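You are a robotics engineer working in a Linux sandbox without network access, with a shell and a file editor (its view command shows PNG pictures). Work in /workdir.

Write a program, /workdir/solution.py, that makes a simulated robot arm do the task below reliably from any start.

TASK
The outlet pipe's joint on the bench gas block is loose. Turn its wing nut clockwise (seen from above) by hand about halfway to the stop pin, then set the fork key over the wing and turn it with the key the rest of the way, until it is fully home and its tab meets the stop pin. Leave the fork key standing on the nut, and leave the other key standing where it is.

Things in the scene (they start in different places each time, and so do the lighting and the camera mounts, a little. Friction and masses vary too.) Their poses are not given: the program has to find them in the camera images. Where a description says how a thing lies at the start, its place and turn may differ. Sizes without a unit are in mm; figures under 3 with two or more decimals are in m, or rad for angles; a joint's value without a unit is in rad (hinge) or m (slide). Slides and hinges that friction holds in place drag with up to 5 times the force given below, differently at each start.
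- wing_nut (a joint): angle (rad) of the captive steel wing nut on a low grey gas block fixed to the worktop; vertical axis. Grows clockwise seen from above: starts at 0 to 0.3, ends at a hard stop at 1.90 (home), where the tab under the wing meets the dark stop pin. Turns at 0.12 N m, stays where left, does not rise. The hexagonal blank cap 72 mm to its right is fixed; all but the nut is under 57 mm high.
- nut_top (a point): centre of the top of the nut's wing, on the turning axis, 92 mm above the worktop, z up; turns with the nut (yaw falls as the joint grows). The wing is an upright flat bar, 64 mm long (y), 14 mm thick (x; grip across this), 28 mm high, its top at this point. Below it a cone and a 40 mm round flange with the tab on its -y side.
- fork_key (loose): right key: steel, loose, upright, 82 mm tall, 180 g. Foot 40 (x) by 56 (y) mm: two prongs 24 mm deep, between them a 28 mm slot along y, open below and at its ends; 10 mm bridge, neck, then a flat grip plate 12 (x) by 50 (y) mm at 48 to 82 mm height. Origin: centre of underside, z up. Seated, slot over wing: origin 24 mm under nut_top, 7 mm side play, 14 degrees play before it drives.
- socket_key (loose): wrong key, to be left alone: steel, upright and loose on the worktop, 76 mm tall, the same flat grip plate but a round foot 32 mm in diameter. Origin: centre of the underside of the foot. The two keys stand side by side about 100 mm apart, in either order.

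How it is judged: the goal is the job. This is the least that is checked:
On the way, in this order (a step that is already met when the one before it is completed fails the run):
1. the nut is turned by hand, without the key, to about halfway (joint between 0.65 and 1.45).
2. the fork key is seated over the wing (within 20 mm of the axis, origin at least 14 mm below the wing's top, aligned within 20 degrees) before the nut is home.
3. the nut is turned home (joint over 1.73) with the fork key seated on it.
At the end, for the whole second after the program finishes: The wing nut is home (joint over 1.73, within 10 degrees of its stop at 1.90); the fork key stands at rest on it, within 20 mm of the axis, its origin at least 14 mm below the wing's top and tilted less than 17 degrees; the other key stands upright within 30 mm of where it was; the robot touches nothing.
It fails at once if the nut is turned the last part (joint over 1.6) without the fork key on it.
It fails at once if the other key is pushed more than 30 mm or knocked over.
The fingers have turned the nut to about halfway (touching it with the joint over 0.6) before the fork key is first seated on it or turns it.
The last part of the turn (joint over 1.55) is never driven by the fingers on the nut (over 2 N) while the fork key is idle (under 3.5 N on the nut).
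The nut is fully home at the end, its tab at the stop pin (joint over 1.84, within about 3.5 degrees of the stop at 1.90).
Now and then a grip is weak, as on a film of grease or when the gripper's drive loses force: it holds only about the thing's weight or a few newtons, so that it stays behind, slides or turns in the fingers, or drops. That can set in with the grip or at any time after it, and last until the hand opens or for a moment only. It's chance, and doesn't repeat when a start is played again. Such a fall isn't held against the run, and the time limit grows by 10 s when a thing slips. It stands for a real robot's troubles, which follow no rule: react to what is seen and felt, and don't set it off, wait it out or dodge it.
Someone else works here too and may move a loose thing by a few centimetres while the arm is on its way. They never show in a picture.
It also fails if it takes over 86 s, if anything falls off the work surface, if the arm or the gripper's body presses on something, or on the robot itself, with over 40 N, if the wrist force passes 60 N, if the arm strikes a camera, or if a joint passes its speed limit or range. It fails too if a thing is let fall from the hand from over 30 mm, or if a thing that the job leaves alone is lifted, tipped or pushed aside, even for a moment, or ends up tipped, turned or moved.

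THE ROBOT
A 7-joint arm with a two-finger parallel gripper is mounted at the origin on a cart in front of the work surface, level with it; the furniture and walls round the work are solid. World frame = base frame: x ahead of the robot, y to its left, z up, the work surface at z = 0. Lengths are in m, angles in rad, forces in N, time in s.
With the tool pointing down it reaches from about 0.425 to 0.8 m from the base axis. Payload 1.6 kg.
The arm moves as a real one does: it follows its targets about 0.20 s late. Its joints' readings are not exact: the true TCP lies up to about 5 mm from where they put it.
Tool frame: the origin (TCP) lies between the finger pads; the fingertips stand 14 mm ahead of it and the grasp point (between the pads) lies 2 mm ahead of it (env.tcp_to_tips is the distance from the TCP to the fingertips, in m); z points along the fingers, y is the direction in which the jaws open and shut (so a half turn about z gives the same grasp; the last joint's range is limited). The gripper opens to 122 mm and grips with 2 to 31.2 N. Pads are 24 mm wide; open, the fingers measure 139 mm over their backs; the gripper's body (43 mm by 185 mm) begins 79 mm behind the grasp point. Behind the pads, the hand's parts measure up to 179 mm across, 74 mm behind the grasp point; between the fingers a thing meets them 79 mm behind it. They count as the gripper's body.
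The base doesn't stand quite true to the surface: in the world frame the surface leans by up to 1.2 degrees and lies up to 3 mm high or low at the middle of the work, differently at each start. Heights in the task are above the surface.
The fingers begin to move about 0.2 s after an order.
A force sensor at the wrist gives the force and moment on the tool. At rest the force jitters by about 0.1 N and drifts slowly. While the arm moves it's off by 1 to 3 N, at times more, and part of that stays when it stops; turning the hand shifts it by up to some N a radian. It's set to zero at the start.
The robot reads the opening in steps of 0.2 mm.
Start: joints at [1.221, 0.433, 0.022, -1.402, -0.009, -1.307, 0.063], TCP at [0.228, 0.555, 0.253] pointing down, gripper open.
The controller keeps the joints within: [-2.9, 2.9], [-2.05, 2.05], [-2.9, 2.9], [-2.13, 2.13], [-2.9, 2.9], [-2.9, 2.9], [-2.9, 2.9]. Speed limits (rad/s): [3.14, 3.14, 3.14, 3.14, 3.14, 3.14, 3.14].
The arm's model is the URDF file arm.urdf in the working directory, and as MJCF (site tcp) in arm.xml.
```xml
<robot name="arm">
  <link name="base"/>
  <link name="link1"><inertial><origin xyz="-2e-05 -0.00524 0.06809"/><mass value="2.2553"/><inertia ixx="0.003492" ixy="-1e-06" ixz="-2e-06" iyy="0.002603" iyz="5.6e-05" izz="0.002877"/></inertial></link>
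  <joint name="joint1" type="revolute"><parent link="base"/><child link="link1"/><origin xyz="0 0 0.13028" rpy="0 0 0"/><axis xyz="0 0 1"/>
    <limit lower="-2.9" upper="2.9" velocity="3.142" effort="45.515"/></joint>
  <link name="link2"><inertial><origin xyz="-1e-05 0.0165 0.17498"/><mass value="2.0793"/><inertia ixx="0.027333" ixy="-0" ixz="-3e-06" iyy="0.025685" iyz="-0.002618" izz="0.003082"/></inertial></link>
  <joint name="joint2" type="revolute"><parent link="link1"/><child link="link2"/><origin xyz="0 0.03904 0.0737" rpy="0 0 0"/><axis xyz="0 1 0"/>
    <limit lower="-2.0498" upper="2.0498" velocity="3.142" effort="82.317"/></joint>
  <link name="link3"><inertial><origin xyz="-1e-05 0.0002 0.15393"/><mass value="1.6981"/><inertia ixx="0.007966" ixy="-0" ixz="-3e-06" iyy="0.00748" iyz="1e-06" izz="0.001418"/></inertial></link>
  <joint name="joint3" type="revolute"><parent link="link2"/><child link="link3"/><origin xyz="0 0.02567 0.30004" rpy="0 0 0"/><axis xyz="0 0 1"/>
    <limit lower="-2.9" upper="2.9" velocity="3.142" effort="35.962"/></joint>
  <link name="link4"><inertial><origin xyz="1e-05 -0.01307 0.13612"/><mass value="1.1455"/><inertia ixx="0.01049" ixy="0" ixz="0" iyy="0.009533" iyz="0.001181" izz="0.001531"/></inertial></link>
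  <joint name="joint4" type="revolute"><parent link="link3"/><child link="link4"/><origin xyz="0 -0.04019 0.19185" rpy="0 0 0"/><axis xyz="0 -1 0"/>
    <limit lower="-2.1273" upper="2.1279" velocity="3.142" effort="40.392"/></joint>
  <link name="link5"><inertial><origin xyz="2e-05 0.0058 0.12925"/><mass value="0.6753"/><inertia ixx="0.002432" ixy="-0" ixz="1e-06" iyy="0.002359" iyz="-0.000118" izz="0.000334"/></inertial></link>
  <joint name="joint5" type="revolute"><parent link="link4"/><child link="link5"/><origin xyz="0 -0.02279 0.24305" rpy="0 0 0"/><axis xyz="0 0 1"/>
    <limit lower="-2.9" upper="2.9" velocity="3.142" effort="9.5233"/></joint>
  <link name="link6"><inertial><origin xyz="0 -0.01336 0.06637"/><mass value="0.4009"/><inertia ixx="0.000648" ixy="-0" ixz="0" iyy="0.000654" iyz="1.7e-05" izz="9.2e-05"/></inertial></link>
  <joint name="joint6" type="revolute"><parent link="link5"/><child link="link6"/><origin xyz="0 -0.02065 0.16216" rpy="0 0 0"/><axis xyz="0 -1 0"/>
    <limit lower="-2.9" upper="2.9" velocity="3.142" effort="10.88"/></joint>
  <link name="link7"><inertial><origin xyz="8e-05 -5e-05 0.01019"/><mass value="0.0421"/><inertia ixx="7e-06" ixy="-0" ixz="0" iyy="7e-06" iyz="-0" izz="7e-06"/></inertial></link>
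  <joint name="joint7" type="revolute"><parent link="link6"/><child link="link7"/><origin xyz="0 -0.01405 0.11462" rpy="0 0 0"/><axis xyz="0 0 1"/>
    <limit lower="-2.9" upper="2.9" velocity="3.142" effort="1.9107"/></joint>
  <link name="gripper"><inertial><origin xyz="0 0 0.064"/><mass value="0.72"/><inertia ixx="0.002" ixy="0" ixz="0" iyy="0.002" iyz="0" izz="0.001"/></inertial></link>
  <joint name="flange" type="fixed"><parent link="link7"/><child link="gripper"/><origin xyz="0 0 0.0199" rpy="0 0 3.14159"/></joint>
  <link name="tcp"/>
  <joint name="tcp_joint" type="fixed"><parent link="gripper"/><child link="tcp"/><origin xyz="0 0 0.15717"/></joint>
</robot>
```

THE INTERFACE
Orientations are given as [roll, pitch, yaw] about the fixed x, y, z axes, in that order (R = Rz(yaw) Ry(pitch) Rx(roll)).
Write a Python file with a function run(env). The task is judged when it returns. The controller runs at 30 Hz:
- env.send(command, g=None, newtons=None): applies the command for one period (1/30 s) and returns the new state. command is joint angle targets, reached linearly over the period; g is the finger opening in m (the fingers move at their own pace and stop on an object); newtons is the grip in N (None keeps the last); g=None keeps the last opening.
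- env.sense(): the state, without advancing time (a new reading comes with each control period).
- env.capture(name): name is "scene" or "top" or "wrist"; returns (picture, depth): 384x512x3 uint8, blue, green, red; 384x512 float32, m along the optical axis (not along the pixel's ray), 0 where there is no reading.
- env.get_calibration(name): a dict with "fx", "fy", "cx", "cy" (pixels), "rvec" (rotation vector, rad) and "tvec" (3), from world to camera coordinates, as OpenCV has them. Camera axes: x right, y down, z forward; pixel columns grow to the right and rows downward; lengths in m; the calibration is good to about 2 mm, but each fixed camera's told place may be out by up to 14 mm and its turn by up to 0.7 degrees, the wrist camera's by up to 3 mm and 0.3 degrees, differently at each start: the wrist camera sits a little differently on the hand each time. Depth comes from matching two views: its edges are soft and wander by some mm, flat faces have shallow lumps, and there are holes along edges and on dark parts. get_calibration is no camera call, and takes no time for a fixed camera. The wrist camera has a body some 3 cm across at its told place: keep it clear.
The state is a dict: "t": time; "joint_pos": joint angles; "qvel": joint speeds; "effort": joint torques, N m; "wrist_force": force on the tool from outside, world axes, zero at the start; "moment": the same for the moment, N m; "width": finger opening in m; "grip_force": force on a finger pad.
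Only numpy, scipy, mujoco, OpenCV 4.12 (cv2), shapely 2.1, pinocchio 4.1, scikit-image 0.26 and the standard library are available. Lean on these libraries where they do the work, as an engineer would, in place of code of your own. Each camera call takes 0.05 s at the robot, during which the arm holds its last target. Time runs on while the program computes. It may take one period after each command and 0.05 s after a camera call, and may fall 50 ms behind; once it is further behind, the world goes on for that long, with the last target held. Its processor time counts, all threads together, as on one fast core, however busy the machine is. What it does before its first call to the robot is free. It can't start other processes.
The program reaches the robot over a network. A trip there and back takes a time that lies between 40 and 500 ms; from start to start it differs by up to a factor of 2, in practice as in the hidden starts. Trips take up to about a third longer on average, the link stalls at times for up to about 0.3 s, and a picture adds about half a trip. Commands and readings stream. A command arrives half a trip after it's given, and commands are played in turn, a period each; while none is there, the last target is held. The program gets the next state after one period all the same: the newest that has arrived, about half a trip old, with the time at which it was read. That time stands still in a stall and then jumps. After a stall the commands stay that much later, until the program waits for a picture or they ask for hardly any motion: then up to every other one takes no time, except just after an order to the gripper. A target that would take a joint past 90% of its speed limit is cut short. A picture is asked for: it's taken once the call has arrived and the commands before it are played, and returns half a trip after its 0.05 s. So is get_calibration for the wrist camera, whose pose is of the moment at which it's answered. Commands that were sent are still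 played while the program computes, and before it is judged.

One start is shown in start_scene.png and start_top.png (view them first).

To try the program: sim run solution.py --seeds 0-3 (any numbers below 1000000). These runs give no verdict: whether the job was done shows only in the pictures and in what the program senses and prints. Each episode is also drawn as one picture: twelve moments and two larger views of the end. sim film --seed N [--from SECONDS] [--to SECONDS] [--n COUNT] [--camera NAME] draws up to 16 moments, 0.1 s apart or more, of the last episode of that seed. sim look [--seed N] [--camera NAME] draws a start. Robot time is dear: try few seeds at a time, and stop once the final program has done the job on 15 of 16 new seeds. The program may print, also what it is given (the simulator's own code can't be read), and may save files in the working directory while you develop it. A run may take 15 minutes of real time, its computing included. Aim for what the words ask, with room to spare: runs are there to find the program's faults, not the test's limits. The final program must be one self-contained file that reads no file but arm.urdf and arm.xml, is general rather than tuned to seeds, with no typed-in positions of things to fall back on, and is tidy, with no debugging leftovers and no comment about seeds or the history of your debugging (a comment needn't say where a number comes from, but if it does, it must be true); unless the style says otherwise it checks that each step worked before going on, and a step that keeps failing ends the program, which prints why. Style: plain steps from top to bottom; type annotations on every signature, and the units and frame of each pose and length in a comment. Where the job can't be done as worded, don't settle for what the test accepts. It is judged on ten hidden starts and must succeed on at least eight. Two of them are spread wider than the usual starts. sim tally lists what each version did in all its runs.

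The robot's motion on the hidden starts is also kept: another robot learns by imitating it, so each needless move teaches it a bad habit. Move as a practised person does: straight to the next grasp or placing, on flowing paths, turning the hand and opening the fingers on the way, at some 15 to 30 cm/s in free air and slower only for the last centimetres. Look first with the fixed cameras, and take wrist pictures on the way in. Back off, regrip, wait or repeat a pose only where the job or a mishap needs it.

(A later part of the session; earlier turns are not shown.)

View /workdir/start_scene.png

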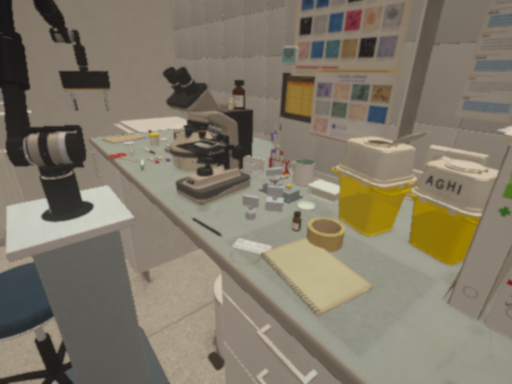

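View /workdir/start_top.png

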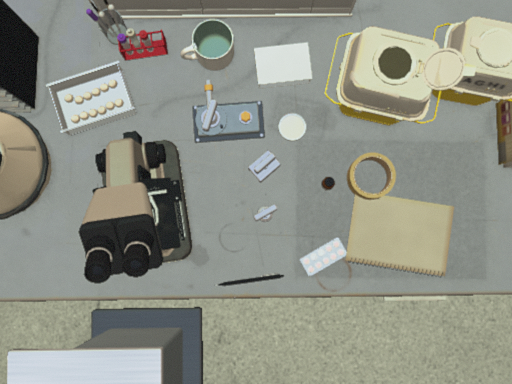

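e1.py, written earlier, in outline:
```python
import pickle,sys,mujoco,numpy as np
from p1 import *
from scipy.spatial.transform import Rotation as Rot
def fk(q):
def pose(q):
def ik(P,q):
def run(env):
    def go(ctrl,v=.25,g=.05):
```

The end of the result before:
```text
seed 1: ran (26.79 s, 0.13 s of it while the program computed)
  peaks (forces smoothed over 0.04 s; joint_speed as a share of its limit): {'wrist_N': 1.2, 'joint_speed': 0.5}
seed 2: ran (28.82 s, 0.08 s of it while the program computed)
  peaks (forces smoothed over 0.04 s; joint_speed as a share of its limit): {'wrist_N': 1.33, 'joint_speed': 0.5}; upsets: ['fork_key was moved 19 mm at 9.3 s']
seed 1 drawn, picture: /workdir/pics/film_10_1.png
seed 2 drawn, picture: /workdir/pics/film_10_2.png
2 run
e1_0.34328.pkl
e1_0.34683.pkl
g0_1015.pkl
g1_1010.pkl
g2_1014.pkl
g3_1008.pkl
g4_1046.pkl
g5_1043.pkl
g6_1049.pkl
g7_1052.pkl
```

```bash
cd /workdir; cat > a1.py <<'E'
from e1 import *
np.set_printoptions(precision=4,suppress=True,linewidth=150)
rows=[]
for f in ('data/e1_0.34683.pkl','data/e1_0.34328.pkl'):
    d=pickle.load(open(f,'rb'))
    print(d['nut'][:2],d['fork'][:2])
    r=[];r2=[]
    for n,(im,dep),k,a,b,c,cur in d['pics']:
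        print(n,a['t'],b['t'],c['t'],cur,pose(b['joint_pos'])-cur,pose(c['joint_pos'])-cur,c['wrist_force'],c['moment'])
        P=cloud(dep,k);h=cv2.applyColorMap(np.clip((P[...,2]+.01)/.11*255,0,255).astype('u1'),cv2.COLORMAP_TURBO); h[dep==0]=0
        r.append(im);r2.append(h)
    rows+=[np.hstack([r[i] for i in (0,1,2,4)]),np.hstack([r2[i] for i in (0,1,2,4)])]
    for cur,q,st in d['log'][-290::8]: print(round(st['t'],2),cur,(pose(st['joint_pos'])-cur)*1000,(st['joint_pos']-q)*1000,st['wrist_force'].round(1))
cv2.imwrite('m.png',np.vstack(rows))
E
python a1.py; python -c "import matplotlib"
```

View /workdir/m.png

View /workdir/pics/film_10_2.png

```text
(array([ 0.5706, -0.376 ]), np.float64(-0.1230392248990345)) (array([ 0.417 , -0.4236]), np.float64(1.2487337134792362))
nut 6.7083 7.0833 7.2833 [ 0.5706 -0.376   0.19   -0.123 ] [-0.001  -0.0026  0.0032 -0.0038] [ 0.     -0.0005  0.001  -0.0006] [-1.8534 -0.1416 -0.0871] [ 0.0227  0.0475 -0.0141]
nut 8.5833 8.95 9.1583 [ 0.5706 -0.376   0.15   -0.123 ] [0.0003 0.0004 0.0006 0.0007] [0.0004 0.0004 0.0002 0.0007] [-1.9021  0.2123  0.1891] [ 0.0228  0.0413 -0.0119]
nut 10.5583 10.925 11.1167 [ 0.5706 -0.376   0.15   -0.973 ] [ 0.0003  0.0004 -0.      0.0097] [ 0.0003  0.0004 -0.      0.0013] [-2.2422  1.2301  0.0543] [ 0.0284  0.0518 -0.0214]
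fork 12.85 13.2167 13.425 [ 0.417  -0.4236  0.19   -1.8929] [ 0.0003 -0.0003 -0.0035  0.0061] [-0.0002 -0.0002 -0.0009  0.0005] [-1.696   2.1258 -0.2215] [ 0.0333  0.0381 -0.0387]
fork 14.725 15.0833 15.2917 [ 0.417  -0.4236  0.15   -1.8929] [0.0001 0.     0.0008 0.    ] [ 0.0001 -0.      0.0002 -0.0003] [-1.9685  2.1106  0.013 ] [ 0.0172  0.0502 -0.0409]
15.39 [ 0.417  -0.4236  0.15   -1.8929] [ 0.1108  0.0294  0.0948 -0.1907] [ 0.0489 -0.094   0.0262  0.1303  0.2085 -0.0198  0.1616] [-1.9  2.1  0.1]
15.64 [ 0.417  -0.4236  0.15   -1.8929] [-0.0051 -0.0328  0.0299 -0.0718] [ 0.0109 -0.0316 -0.0119  0.0208 -0.1079  0.0173  0.1235] [-2.1  2.  -0.1]
15.93 [ 0.4175 -0.4236  0.15   -1.8929] [-0.4963 -0.0255  0.0182 -0.0258] [-0.5555 -0.6455  0.0198 -1.0351 -0.143   0.4468 -0.4314] [-2.1  2.3 -0.2]
16.18 [ 0.4198 -0.4236  0.15   -1.8929] [-2.8534 -0.048  -0.0578 -0.0576] [-3.2625 -3.4378 -0.0039 -5.9084 -0.1036  2.396  -3.0862] [-2.2  2.3  0.1]
16.46 [ 0.4225 -0.4236  0.15   -1.8929] [-5.6762  0.1226 -1.1633 -1.562 ] [ -6.2919  -4.9453   0.006  -11.5333  -0.0177   4.2042  -4.5746] [-2.   2.1 -0.1]
16.72 [ 0.4251 -0.4236  0.15   -1.8929] [-6.1593 -0.1765 -1.0369 -2.3413] [ -7.2062  -5.2355   0.0206 -11.6694   0.043    3.8681  -4.7234] [-2.1  2.4  0.1]
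16.99 [ 0.4268 -0.4236  0.15   -1.8929] [-3.5405 -0.0229 -0.2275 -0.4642] [-4.0407 -3.9733  0.0118 -7.2921  0.0751  2.7732 -3.5106] [-2.2  2.2  0.2]
17.26 [ 0.427  -0.4236  0.15   -1.8929] [-0.8436  0.1336 -0.0682  0.1776] [-0.8405 -1.1246  0.0255 -2.0674  0.0915  0.8344 -1.0131] [-2.2  2.1 -0.2]
17.52 [ 0.4262 -0.4236  0.15   -1.8929] [ 0.6756  0.077  -0.0157  0.0617] [ 0.8076  0.8004  0.0108  1.3077  0.0769 -0.5456  0.7028] [-1.8  2.2  0. ]
17.79 [ 0.4238 -0.4236  0.15   -1.8929] [ 3.1495  0.0491 -0.0157 -0.0084] [ 3.5827  3.985   0.0049  6.6407  0.0081 -2.6976  3.5088] [-1.9  2.3 -0.1]
18.06 [ 0.4211 -0.4236  0.15   -1.8929] [ 6.016  -0.1247 -0.0077  0.9197] [ 6.6229  7.3595  0.0067 12.3039 -0.0685 -4.0884  5.5883] [-1.7  2.5 -0. ]
18.32 [ 0.4185 -0.4236  0.15   -1.8929] [ 5.4769  0.3853 -2.4666  1.7174] [ 6.733  10.6674 -0.0053 10.9335 -0.1451 -3.8226  4.9421] [-1.7  2.3  0.1]
18.59 [ 0.417  -0.4236  0.15   -1.8929] [ 3.0773  0.0723 -1.3943  0.3041] [ 3.6716  6.2915 -0.0023  6.5806 -0.1824 -2.5255  3.3706] [-1.9  2.5 -0.2]
18.86 [ 0.417  -0.4236  0.15   -1.8929] [ 0.6329 -0.119  -0.0695 -0.1446] [ 0.6678  1.0796 -0.0163  1.5881 -0.1787 -0.6405  0.8637] [-1.8  2.1  0.1]
19.12 [ 0.417  -0.4245  0.15   -1.8929] [ 0.0078  0.8725  0.0518 -0.0129] [ 1.1524 -1.202  -0.0011 -1.8721 -0.1494  0.7535  1.2586] [-1.9  2.  -0.2]
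19.39 [ 0.417  -0.4271  0.15   -1.8929] [-0.1415  3.3016  0.0423  0.1599] [ 3.9252 -4.4853  0.0152 -7.3728 -0.0807  2.9609  3.908 ] [-1.6  1.9 -0.2]
19.66 [ 0.417  -0.4297  0.15   -1.8929] [-1.381   5.2244  0.0323  0.1071] [  4.844   -7.8951  -0.0057 -13.1013  -0.0022   4.1149   4.8947] [-2.2  2.   0.1]
19.93 [ 0.417  -0.4323  0.15   -1.8929] [-0.447   4.3732  2.8843  0.0263] [  4.8365 -11.1253  -0.0295 -10.5367   0.0332   3.5625   4.8962] [-2.   2.2 -0.3]
20.18 [ 0.417  -0.4335  0.15   -1.8929] [-0.0935  2.7091  1.1485 -0.0403] [ 3.1287 -5.6531  0.0069 -6.2571  0.1009  2.3933  3.2051] [-2.   2.3  0.1]
20.46 [ 0.417  -0.4335  0.15   -1.8929] [-0.0316  0.5286  0.0607 -0.0922] [ 0.5777 -0.8332 -0.0073 -1.2236  0.0741  0.4937  0.6441] [-1.7  2.4 -0.3]
20.73 [ 0.417  -0.4323  0.15   -1.8929] [ 0.0212 -1.1462 -0.0397 -0.0133] [-1.4001  1.5823  0.0113  2.5519  0.0646 -1.0329 -1.4392] [-1.9  2.1  0. ]
20.99 [ 0.417  -0.4297  0.15   -1.8929] [ 0.0234 -3.7564 -0.0405 -0.0095] [-4.5348  4.9593  0.0104  8.2031 -0.0132 -3.3178 -4.6123] [-1.8  2.2 -0.1]
21.26 [ 0.417  -0.4271  0.15   -1.8929] [ 0.3365 -6.7196 -0.0764 -2.1337] [-7.758   8.3262  0.0015 13.7235 -0.1205 -3.8117 -5.7372] [-1.7  2.2  0. ]
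21.52 [ 0.417  -0.4245  0.15   -1.8929] [-0.5114 -4.8219 -3.0565 -1.3939] [-6.478  11.0356  0.0261  9.8892 -0.128  -3.7302 -5.1273] [-2.1  2.3 -0.2]
21.79 [ 0.417  -0.4236  0.15   -1.8929] [ 0.001  -2.3696 -0.8217  0.0332] [-2.8564  4.5132 -0.0001  5.2151 -0.1559 -2.0328 -2.8798] [-1.7  2.5  0. ]
22.06 [ 0.417  -0.4236  0.1501 -1.8929] [ 0.0805 -0.3763 -0.0341  0.3046] [-0.3007  0.5949 -0.0009  0.8814 -0.1685 -0.2592 -0.5366] [-2.   2.1 -0.2]
22.32 [ 0.417  -0.4236  0.1515 -1.8929] [-0.0164 -0.0655 -1.4783  0.1151] [-0.0106  1.4563 -0.0076 -1.7425 -0.2533  3.2531  0.0098] [-2.   2.3 -0.3]
22.58 [ 0.417  -0.4236  0.1542 -1.8929] [-0.0064 -0.061  -3.8185  0.0899] [ 0.0029  3.456  -0.0105 -4.9747 -0.3446  8.9535  0.1281] [-1.7  2.1  0.1]
22.86 [ 0.417  -0.4236  0.1568 -1.8929] [-1.1566  0.9416 -5.1797  0.0695] [-0.0126  3.7946 -0.0119 -8.2206 -0.4544  9.0863  0.2204] [-1.6  2.4  0.3]
23.12 [ 0.417  -0.4236  0.1593 -1.8929] [-0.9019  0.6892 -4.7002  0.0476] [-0.0103  3.574   0.0068 -7.2275 -0.5408  8.5405  0.2873] [-2.1  2.3 -0.4]
23.38 [ 0.417  -0.4236  0.16   -1.8929] [-0.2116  0.1651 -2.2071 -0.2199] [-0.0077  1.8461 -0.0015 -3.0983 -0.1423  4.4348  0.3138] [-1.9  2.3  0.2]
23.66 [ 0.417  -0.4236  0.1599 -1.8929] [-0.064   0.0016 -0.1959 -0.2482] [ 0.0015  0.1245 -0.0155 -0.3522 -0.1411  0.4242  0.305 ] [-1.9  2.  -0.1]
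23.93 [ 0.417  -0.4236  0.1582 -1.8929] [-0.0074  0.0349  1.7657 -0.3666] [ 0.0028 -1.6559 -0.0166  2.1862  0.1799 -3.918   0.2458] [-1.8  2.2 -0.1]
24.19 [ 0.417  -0.4236  0.1555 -1.8929] [ 0.1225 -0.1053  4.4114 -0.4126] [-0.0226 -4.149  -0.0308  5.439   0.3025 -8.9989  0.1577] [-1.9  2.2  0.2]
24.46 [ 0.417  -0.4236  0.1528 -1.8929] [ 1.386  -1.1828  7.0814 -0.3827] [ 0.004  -6.6891 -0.0049  8.6806  0.4266 -9.0949  0.0726] [-2.   2.2  0. ]
24.72 [ 0.417  -0.4236  0.1505 -1.8929] [ 0.9556 -0.8034  7.754  -0.3596] [-0.0071 -8.9715 -0.0392  6.8005  0.4787 -8.4289  0.0018] [-1.9  2.6  0. ]
24.99 [ 0.417  -0.4236  0.15   -1.8929] [ 0.2973 -0.093   3.0266 -0.2596] [ 0.016  -3.6966  0.0004  2.3757  0.5519 -3.5998 -0.015 ] [-1.5  2.2 -0.3]
(array([ 0.5541, -0.3587]), np.float64(-0.5906138415715122)) (array([ 0.4217, -0.3229]), np.float64(0.0980784086411816))
nut 6.875 7.3833 7.7167 [ 0.5541 -0.3587  0.19   -0.5906] [ 0.     -0.0015  0.0024 -0.0016] [0.0003 0.0002 0.0004 0.0005] [-0.6054 -0.2799  0.663 ] [ 0.0071 -0.0036 -0.0036]
nut 9.025 9.55 9.8833 [ 0.5541 -0.3587  0.15   -0.5906] [0.0002 0.0001 0.0005 0.0003] [0.0002 0.0002 0.0001 0.0004] [-0.6225 -0.0991  0.9596] [ 0.0012 -0.0077 -0.0169]
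nut 11.275 11.8167 12.125 [ 0.5541 -0.3587  0.15   -1.4406] [0.0001 0.0002 0.     0.0035] [ 0.0001  0.0001  0.     -0.0004] [-0.591   0.0011  1.0317] [ 0.0034 -0.0067  0.0003]
fork 14.0917 14.6417 14.9583 [ 0.4217 -0.34    0.19    0.0981] [-0.0006 -0.0002 -0.0033 -0.0005] [-0.0003 -0.0001 -0.0003  0.0011] [-0.5681 -0.3822  0.7531] [ 0.0098 -0.0006 -0.0063]
fork 16.2583 16.7833 17.1083 [ 0.4217 -0.34    0.15    0.0981] [ 0.0002  0.0001  0.0005 -0.0001] [0.0001 0.0001 0.0001 0.0001] [-0.4375 -0.406   0.8026] [ 0.0025  0.0007 -0.005 ]
17.21 [ 0.4217 -0.34    0.15    0.0981] [0.1264 0.0928 0.0169 0.0922] [-0.0284 -0.0275  0.2792  0.0408  0.0806  0.0161  0.093 ] [-0.4 -0.4  0.9]
17.47 [ 0.4217 -0.34    0.15    0.0981] [0.0936 0.0835 0.0006 0.0482] [-0.0489 -0.0142  0.2476  0.0113  0.0838  0.0086  0.0861] [-0.6 -0.6  0.8]
17.75 [ 0.4222 -0.34    0.15    0.0981] [-0.4171  0.0707 -0.0028  0.0297] [-0.619  -0.6953  0.2441 -1.0679  0.0926  0.4141 -0.4625] [-0.5 -0.4  0.7]
18.02 [ 0.4245 -0.34    0.15    0.0981] [-2.7748  0.0367 -0.0106  0.1921] [-3.1381 -3.8526  0.2682 -6.0707 -0.0917  2.2146 -2.9733] [-0.5 -0.5  1. ]
18.28 [ 0.4272 -0.34    0.15    0.0981] [-5.4743  0.0846 -0.5901 -0.2882] [ -6.0011  -6.4278   0.2774 -11.8092   0.0151   4.3143  -5.344 ] [-0.3 -0.2  1.1]
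18.55 [ 0.4298 -0.34    0.15    0.0981] [-7.8664 -0.0303 -1.647  -2.736 ] [ -8.5713  -6.8076   0.1581 -15.5197   0.0067   4.4689  -5.5281] [-0.5  0.1  0.3]
18.81 [ 0.4316 -0.34    0.15    0.0981] [-5.0232 -0.1152 -0.4084 -0.952 ] [ -5.8378  -5.8725   0.3098 -10.4293   0.1523   3.5775  -4.5725] [-0.2 -0.2  1. ]
18.97 [ 0.4317 -0.34    0.15    0.0981] [-3.0088  0.088  -0.1778 -0.1281] [-3.3778 -3.8697  0.2865 -6.599   0.1571  2.3224 -3.0005] [-0.3  0.1  0.7]
19.34 [ 0.431  -0.34    0.15    0.0981] [ 0.5914  0.2207 -0.0448  0.3609] [ 0.6205  0.6133  0.287   0.8827  0.1229 -0.3228  0.4485] [-0.4 -0.3  0.9]
19.6 [ 0.4285 -0.34    0.15    0.0981] [ 3.2075  0.1036 -0.      0.4081] [ 3.378   4.2568  0.2678  6.7469 -0.2271 -2.4984  3.2621] [-0.5 -0.2  0.8]
19.88 [ 0.4258 -0.34    0.15    0.0981] [ 5.8743  0.1063 -0.0079  0.3774] [ 6.2533  7.9156  0.2644 12.4929 -0.3116 -4.5883  6.1496] [-0.5 -0.1  0.9]
20.15 [ 0.4232 -0.34    0.15    0.0981] [ 7.8821  0.2748 -1.1868  2.7518] [ 8.5194 11.5835  0.3826 14.8758 -0.291  -3.049   6.1151] [ 0.  -0.3  0.5]
20.41 [ 0.4217 -0.34    0.15    0.0981] [ 4.7024  0.2805 -1.7117  1.2481] [ 5.3984  9.2556  0.263   9.6115 -0.4474 -3.0024  4.5291] [-0.1 -0.4  0.7]
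20.68 [ 0.4217 -0.34    0.15    0.0981] [ 1.6326 -0.0397 -0.2067  0.3545] [ 1.649   2.585   0.261   3.452  -0.4456 -1.1482  1.7332] [-0.2 -0.   0.8]
20.94 [ 0.4217 -0.341   0.15    0.0981] [0.2054 0.8751 0.0722 0.2983] [ 1.4852 -0.8854  0.2516 -1.1922 -0.4178  0.4581  1.6502] [-0.4 -0.4  0.8]
21.22 [ 0.4217 -0.3435  0.15    0.0981] [0.0547 3.4529 0.0329 0.3731] [ 5.1697 -3.8479  0.1456 -5.957  -0.1832  2.2193  5.0879] [-0.3  0.1  0.8]
21.48 [ 0.4217 -0.3462  0.15    0.0981] [-0.7302  5.214   0.0572 -0.2078] [  7.3054  -6.8229  -0.3546 -10.6076   0.0329   3.89     7.2794] [-0.3 -0.2  0.9]
21.75 [ 0.4217 -0.3488  0.15    0.0981] [-1.8244  6.1244  0.8247 -0.2702] [  7.4552  -9.7337  -0.387  -12.9787   0.0897   2.5111   7.4569] [-0.6 -0.5  1. ]
22.02 [ 0.4217 -0.35    0.15    0.0981] [-0.426   3.7179  1.7504 -0.3393] [ 5.3109 -7.8667 -0.3529 -7.3783  0.1233  2.1077  5.3406] [-0.  -0.8  0.9]
22.27 [ 0.4217 -0.35    0.15    0.0981] [-0.2162  1.1542  0.3334 -0.4268] [ 1.7447 -2.1151 -0.3539 -2.4062  0.1251  0.7421  1.8075] [-0.4 -0.4  1.3]
22.55 [ 0.4217 -0.3488  0.15    0.0981] [-0.1515 -1.1949 -0.0266 -0.4033] [-1.6247  1.2685 -0.3555  1.9012  0.0919 -0.7429 -1.6142] [-0.3 -0.5  0.7]
22.81 [ 0.4217 -0.3462  0.15    0.0981] [-0.1267 -3.8769 -0.0243 -0.3909] [-5.5437  4.2723 -0.3462  6.6496  0.0398 -2.464  -5.5592] [-0.3 -0.4  0.8]
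23.08 [ 0.4217 -0.3435  0.15    0.0981] [-0.1158 -6.5394 -0.0232 -1.2962] [-9.4556  7.2353 -0.3423 11.3171 -0.0395 -4.1718 -8.5688] [-0.4 -0.3  0.7]
23.35 [ 0.4217 -0.341   0.15    0.0981] [ 0.3353 -7.0212 -1.2787 -2.2653] [-9.6965 10.0336 -0.3708 12.0778 -0.0972 -2.7979 -7.8437] [-0.2 -0.2  1.1]
23.61 [ 0.4217 -0.34    0.15    0.0981] [-0.079  -3.884  -1.5595 -0.6445] [-5.5101  7.1923 -0.3474  6.7546 -0.1313 -2.098  -5.1825] [-0.  -0.3  1.1]
23.88 [ 0.4217 -0.34    0.1501  0.0981] [-0.0272 -1.1291 -0.2237 -0.0698] [-1.3425  1.6295 -0.3467  1.867  -0.1127 -0.5094 -1.5507] [-0.3 -0.6  1. ]
24.15 [ 0.4217 -0.34    0.1515  0.0981] [-0.0996 -0.2221 -1.4576 -0.1383] [-0.036   1.6665 -0.3581 -1.6634 -0.1967  3.4426 -0.1062] [-0.3 -0.3  1. ]
24.4 [ 0.4217 -0.34    0.1542  0.0981] [-0.1214 -0.1831 -4.0423 -0.2436] [ 0.0125  4.3118 -0.354  -5.008  -0.3371  9.5135  0.1584] [-0.3 -0.5  1. ]
24.68 [ 0.4217 -0.34    0.1568  0.0981] [-0.8675  0.3665 -5.7772 -0.4025] [-0.0072  5.3948 -0.372  -8.3098 -0.2446 12.1677  0.2645] [-0.3 -0.5  0.7]
24.95 [ 0.4217 -0.34    0.1593  0.0981] [-1.9894  1.1906 -6.4475 -0.4657] [  0.0156   5.3183  -0.3714 -10.343   -0.1977  10.7855   0.3502] [-0.1  0.2  0.7]
25.22 [ 0.4217 -0.34    0.16    0.0981] [-0.5765  0.2189 -3.3836 -0.6859] [ 0.0158  3.1422 -0.374  -4.8666 -0.0037  6.8739  0.4074] [-0.2 -0.1  0.6]
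25.48 [ 0.4217 -0.34    0.1599  0.0981] [-0.0288  0.1435 -0.7924 -0.174 ] [-0.0191  0.7178  0.2091 -1.1382 -0.0157  1.6211  0.3671] [-0.9 -0.4  1. ]
25.74 [ 0.4217 -0.34    0.1582  0.0981] [ 0.0832  0.1454  1.7321 -0.1064] [ 0.0382 -1.8395  0.2599  2.1457  0.115  -4.0774  0.3046] [-0.4 -0.3  1.1]
26.02 [ 0.4217 -0.34    0.1555  0.0981] [ 0.0804  0.1324  4.4056 -0.1331] [  0.0063  -4.6271   0.2634   5.5041   0.2305 -10.2496   0.2096] [-0.4 -0.5  1.1]
26.27 [ 0.4217 -0.34    0.1528  0.0981] [ 1.0674 -0.5975  7.0881 -0.1599] [ -0.0297  -7.487    0.2355   8.7756   0.323  -12.1358   0.0973] [-0.7 -0.5  0.8]
26.55 [ 0.4217 -0.34    0.1505  0.0981] [ 1.656  -0.889   8.5503 -0.0542] [  0.0242  -9.9387   0.2962   9.1943   0.4953 -11.1386   0.0184] [-0.4 -0.6  0.5]
26.82 [ 0.4217 -0.34    0.15    0.0981] [ 0.5194 -0.1424  4.2777 -0.0607] [-0.0396 -5.3898  0.2402  3.9984  0.4491 -6.1595 -0.03  ] [-0.6 -0.5  1.4]
Traceback (most recent call last):
  File "<string>", line 1, in <module>
    import matplotlib
ModuleNotFoundError: No module named 'matplotlib'
```

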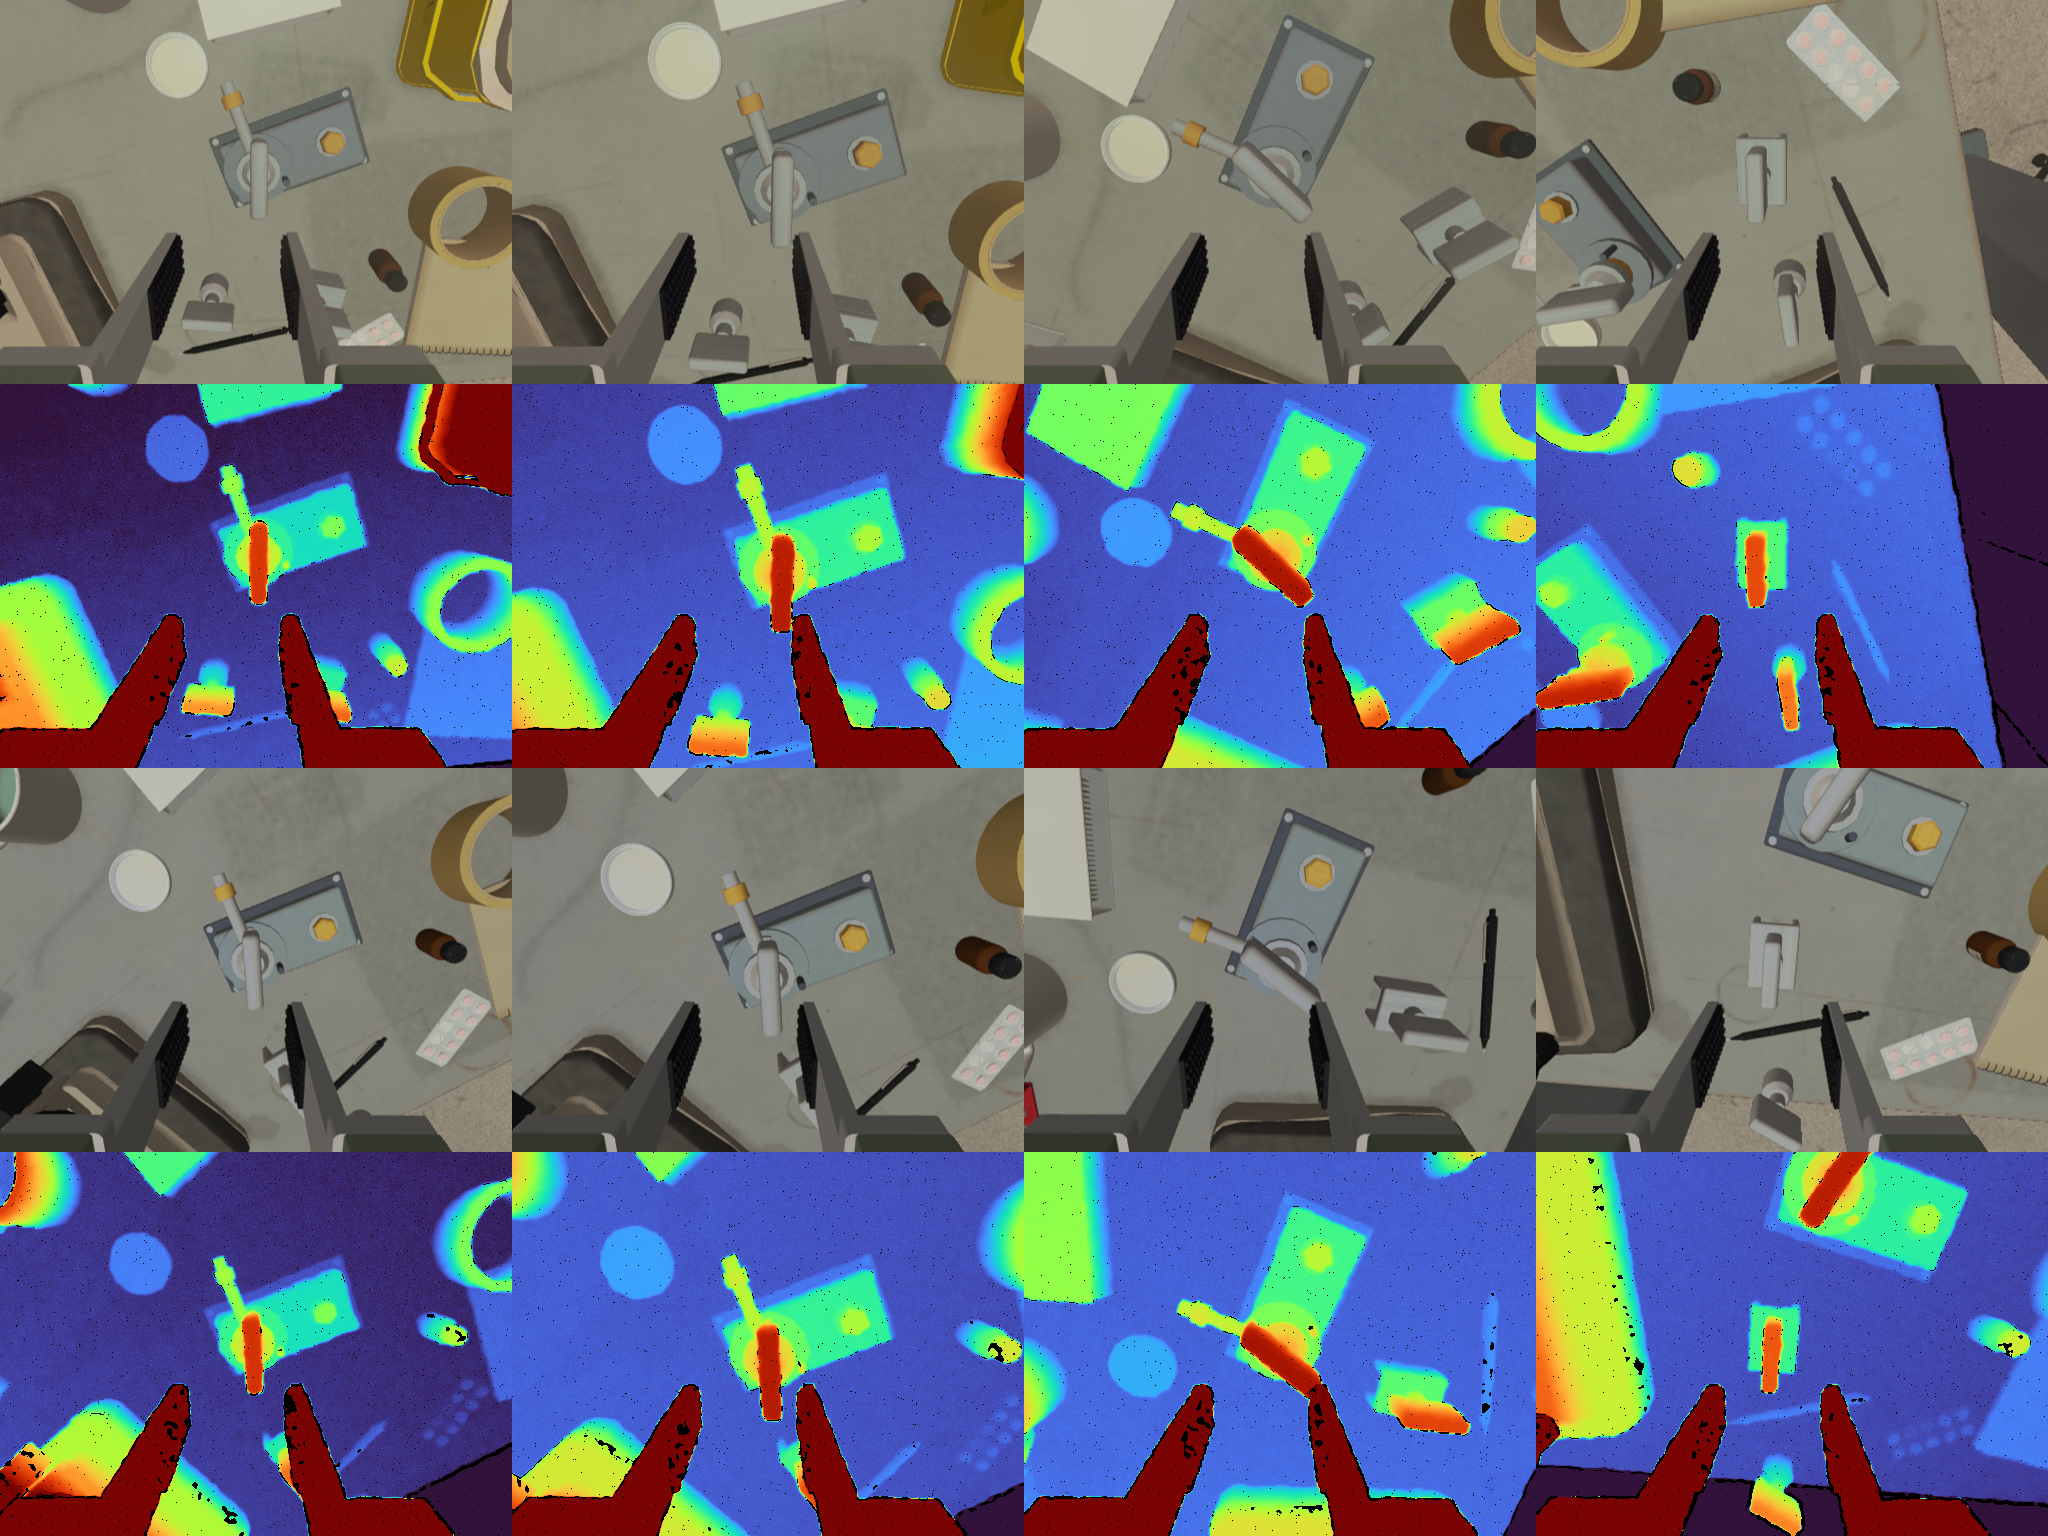

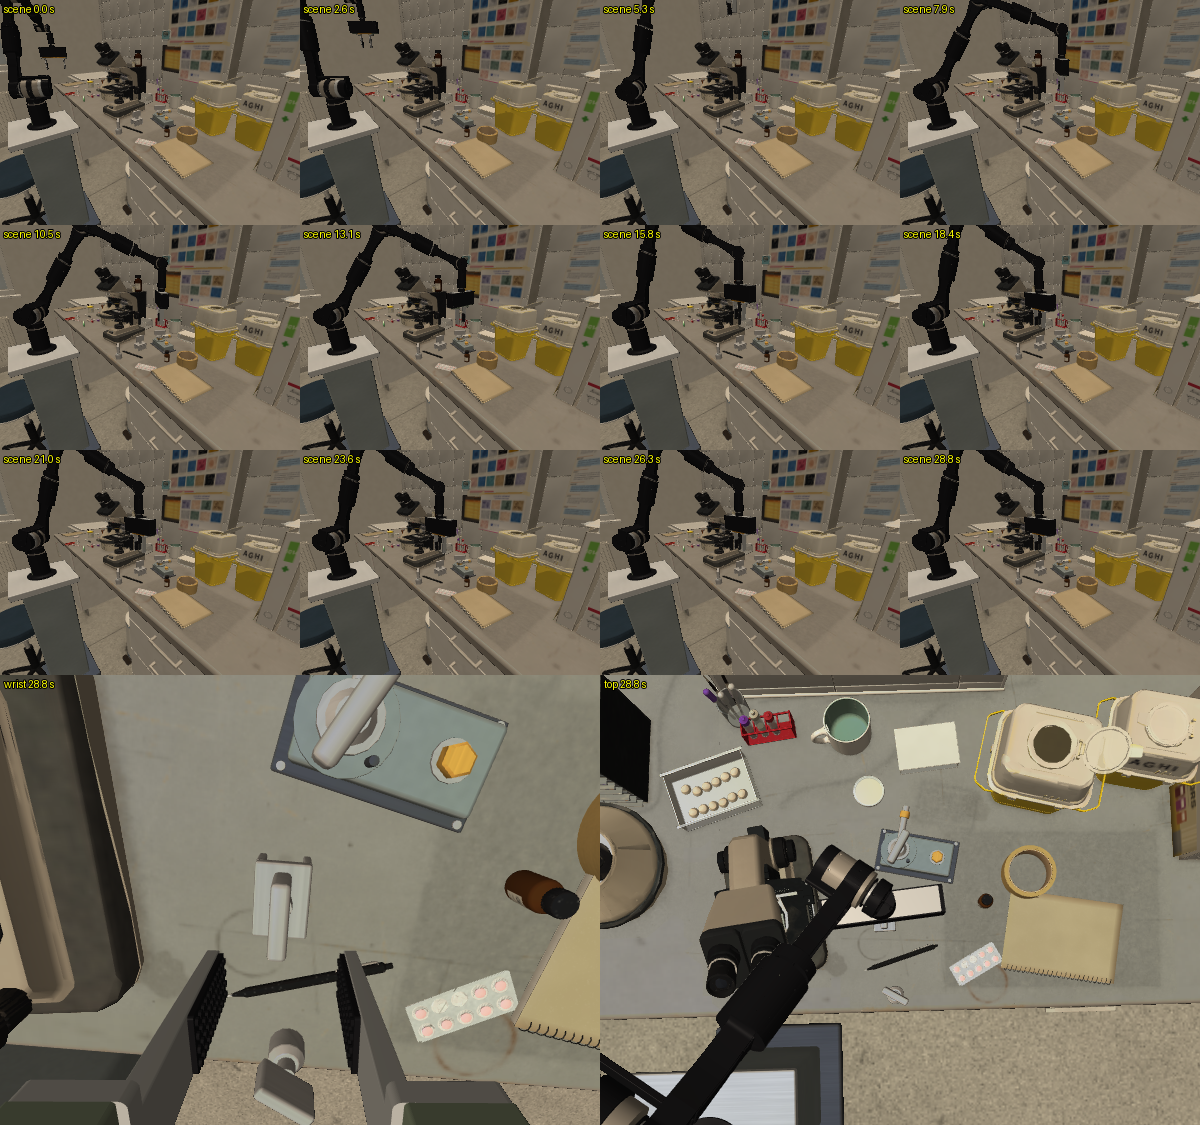

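```bash
cd /workdir; cat > a2.py <<'E'
from e1 import *
np.set_printoptions(precision=1,suppress=True,linewidth=170)
def T_of(q):
    p,R=fk(q);T=np.eye(4);T[:3,:3]=R;T[:3,3]=p;return T
def C_of(k):
    T=np.eye(4);T[:3,:3]=cv2.Rodrigues(k['rvec'])[0];T[:3,3]=k['tvec'];return np.linalg.inv(T)
for f in ('data/e1_0.34683.pkl','data/e1_0.34328.pkl'):
    d=pickle.load(open(f,'rb'))
    mount=np.linalg.inv(T_of(d['s0']['joint_pos']))@C_of(d['wc'])
    print(d['nut'][0]*1e3,np.degrees(d['nut'][1]),d['fork'][0]*1e3)
    for n,(im,dep),k,a,b,c,cur in d['pics']:
        m2=np.linalg.inv(T_of(c['joint_pos']))@C_of(k)
        T=T_of(b['joint_pos'])@mount
        L=cloud(dep,{**k,'rvec':np.zeros(3),'tvec':np.zeros(3)})
        P=L@T[:3,:3].T+T[:3,3];ok=dep>0
        c_=plane(P[ok]);h=P[...,2]-P[...,:2]@c_[:2]-c_[2]
        near=ok&(np.linalg.norm(P[...,:2]-d[n][0],axis=2)<.05)&(h<.105)&(h>.065)
        top=np.percentile(h[near],75)
        s=''
        for tol in (.004,.008,.014):
            m=(near&(h>top-tol)); lab,_=ndimage.label(m);m=lab==np.argmax(np.bincount(lab[m]))
            xy=P[m][:,:2];g=np.unique(np.round(xy/.001),axis=0)
            w,v=np.linalg.eigh(np.cov(g.T));s+=f' | {g.mean(0)} {np.degrees(np.arctan(v[1,1]/v[0,1])):.1f} {np.sqrt(12*w)}'
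        hsv=cv2.cvtColor(im,cv2.COLOR_BGR2HSV);o=ok&(hsv[...,1]>110)&(hsv[...,0]>10)&(hsv[...,0]<28)&(h>.035)&(h<.06)&(P[...,1]<d['nut'][0][1]-.04)&(np.linalg.norm(P[...,:2]-d['nut'][0],axis=2)<.1)
        print(n,(m2-mount)[:3,3]*1e3,c_*1e3,'top %.1f z %.1f'%(top*1e3,np.median(P[m][:,2])*1e3),s,P[o].mean(0)*1e3 if o.any() else '')
        # fingers in tool frame
        F=L@mount[:3,:3].T+mount[:3,3]
        fm=ok&(F[...,2]>-.03)&(F[...,2]<.005)&(abs(F[...,1])<.05)&(abs(F[...,0])<.03)
        for sg in (1,-1):
            Q=F[fm&(F[...,1]*sg>0)]*1e3
            print('       finger',np.percentile(Q[:,0],[2,50,90,98]),np.percentile(Q[:,1],[2,25,50,75,98]),b['width'])
d=pickle.load(open(f,'rb'));n,(im,dep),k,*_=d['pics'][1]
cv2.imwrite('m.png',cv2.resize(im[80:384,100:420],None,fx=4,fy=4,interpolation=cv2.INTER_CUBIC))
E
python a2.py
```

View /workdir/m.png

```text
[ 570.6 -376. ] -7.04962830127563 [ 417.  -423.6]
nut [ 0. -0.  0.] [-20.5  -3.2   6.6] top 91.4 z 86.8  | [ 581.3 -393.5] -7.5 [12.1 60.4] | [ 581.  -393.4] -7.3 [13.  61.1] | [ 580.8 -393.5] -7.6 [14.  61.8] [ 595.1 -462.6   41.5]
       finger [-11.5  11.4  12.3  12.6] [22.7 23.3 25.6 28.5 35. ] 0.049932000000000004
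       finger [-13.7   9.4  12.1  12.5] [-38.4 -31.3 -27.9 -27.1 -26.6] 0.049932000000000004
nut [ 0. -0. -0.] [-19.1  -3.7   9.9] top 91.5 z 91.3  | [ 579.8 -396.6] -7.9 [12.6 61.1] | [ 579.9 -396.7] -7.8 [13.4 61.5] | [ 579.6 -396.9] -7.7 [14.1 61.7] [ 594.  -464.8   45.5]
       finger [-18.8  11.4  12.4  12.7] [22.7 23.4 25.7 28.5 36.7] 0.049932000000000004
       finger [-12.5   9.2  12.   12.4] [-40.4 -31.6 -28.  -27.1 -26.6] 0.049932000000000004
nut [ 0. -0.  0.] [-17.9  -2.9  11.2] top 91.4 z 92.6  | [ 579.5 -398.4] -9.2 [12.9 60.3] | [ 579.2 -398.1] -9.2 [14.  61.3] | [ 579.2 -397.8] -9.1 [15.  62.3] [ 591.4 -466.6   47.7]
       finger [-16.8  11.3  12.3  12.6] [22.5 23.4 25.5 28.4 33.9] 0.049932000000000004
       finger [-12.6   9.5  12.1  12.4] [-37.8 -31.7 -28.2 -27.2 -26.6] 0.049932000000000004
fork [ 0. -0. -0.] [-13.9  -5.7  10.7] top 79.5 z 86.2  | [ 421.2 -445.6] 69.7 [10.7 47.6] | [ 421.2 -445.5] 69.3 [11.5 48.4] | [ 421.4 -445.2] 69.3 [12.3 48.9] [ 586.7 -467.1   48.6]
       finger [-19.1  11.4  12.3  12.6] [22.5 23.3 25.6 28.5 33.7] 0.049932000000000004
       finger [-14.2   9.2  12.   12.3] [-39.4 -31.7 -28.3 -27.2 -26.7] 0.049932000000000004
fork [-0. -0. -0.] [-17.4  -4.5   7.7] top 79.5 z 81.1  | [ 424.8 -444.7] 71.3 [11.1 47.7] | [ 424.8 -444.6] 71.5 [11.8 48.2] | [ 425.1 -444.2] 71.0 [12.6 49.1] [ 590.6 -466.7   43.6]
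       finger [-18.   11.4  12.2  12.6] [22.6 23.4 25.8 28.6 34.3] 0.049932000000000004
       finger [-15.6   9.6  11.9  12.3] [-37.3 -31.5 -28.1 -27.2 -26.7] 0.049932000000000004
[ 554.1 -358.7] -33.8396804440559 [ 421.7 -322.9]
nut [ 0. -0. -0.] [-0.9  8.7  0.6] top 91.3 z 87.6  | [ 544.4 -364.2] -31.0 [12.  60.4] | [ 544.4 -364.3] -30.9 [12.7 60.8] | [ 544.2 -363.9] -30.9 [13.6 62. ] [ 529.1 -432.4   41.5]
       finger [-17.8  10.3  11.3  11.6] [25.  25.7 28.5 31.2 37.6] 0.049932000000000004
       finger [-17.5   8.6  11.2  11.6] [-35.2 -29.2 -25.7 -24.7 -24.1] 0.049932000000000004
nut [ 0. -0. -0.] [1.5 7.4 2.9] top 91.4 z 91.9  | [ 544.3 -366.3] -30.6 [12.3 61.6] | [ 544.3 -366.4] -30.4 [13.  61.9] | [ 544.1 -366.1] -30.7 [13.9 63. ] [ 529.6 -435.    45.6]
       finger [-19.5  10.1  11.1  11.4] [25.1 25.6 27.9 30.9 40.4] 0.049932000000000004
       finger [-14.6   8.5  11.1  11.5] [-35.1 -29.  -25.7 -24.7 -24.2] 0.049932000000000004
nut [-0. -0.  0.] [0.3 9.3 6.1] top 91.3 z 93.4  | [ 544.7 -366.6] -32.4 [13.  56.3] | [ 544.8 -366.3] -32.3 [14.3 57.4] | [ 544.9 -366.2] -32.3 [15.4 57.5] [ 525.6 -433.4   47.8]
       finger [-18.1  10.2  11.2  11.5] [25.  25.6 28.2 30.9 35.7] 0.049932000000000004
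       finger [-18.1   8.3  11.1  11.5] [-36.8 -29.2 -25.6 -24.7 -24.2] 0.049932000000000004
fork [-0.  0.  0.] [7.3 6.6 4. ] top 79.4 z 83.6  | [ 423.3 -335.6] 2.6 [10.1 45.9] | [ 423.3 -335.7] 2.8 [10.8 46.4] | [ 423.  -335.5] 2.9 [11.6 47.1] [ 528.7 -431.    50.1]
       finger [-15.2  10.3  11.2  11.5] [24.9 25.6 28.1 31.  37.9] 0.049932000000000004
       finger [-13.8   8.5  11.1  11.5] [-37.9 -29.4 -25.8 -24.8 -24.3] 0.049932000000000004
fork [-0. -0. -0.] [2.4 8.2 1.8] top 79.4 z 78.8  | [ 425.3 -336. ] 1.1 [10.3 48.1] | [ 425.3 -335.9] 1.1 [10.9 48.4] | [ 425.1 -335.8] 1.0 [11.8 48.8] [ 527.3 -434.4   44.1]
       finger [-18.7  10.1  11.2  11.5] [24.9 25.6 27.8 30.8 37.9] 0.049932000000000004
       finger [-14.1   8.2  11.   11.5] [-35.8 -29.  -25.5 -24.8 -24.2] 0.049932000000000004
```

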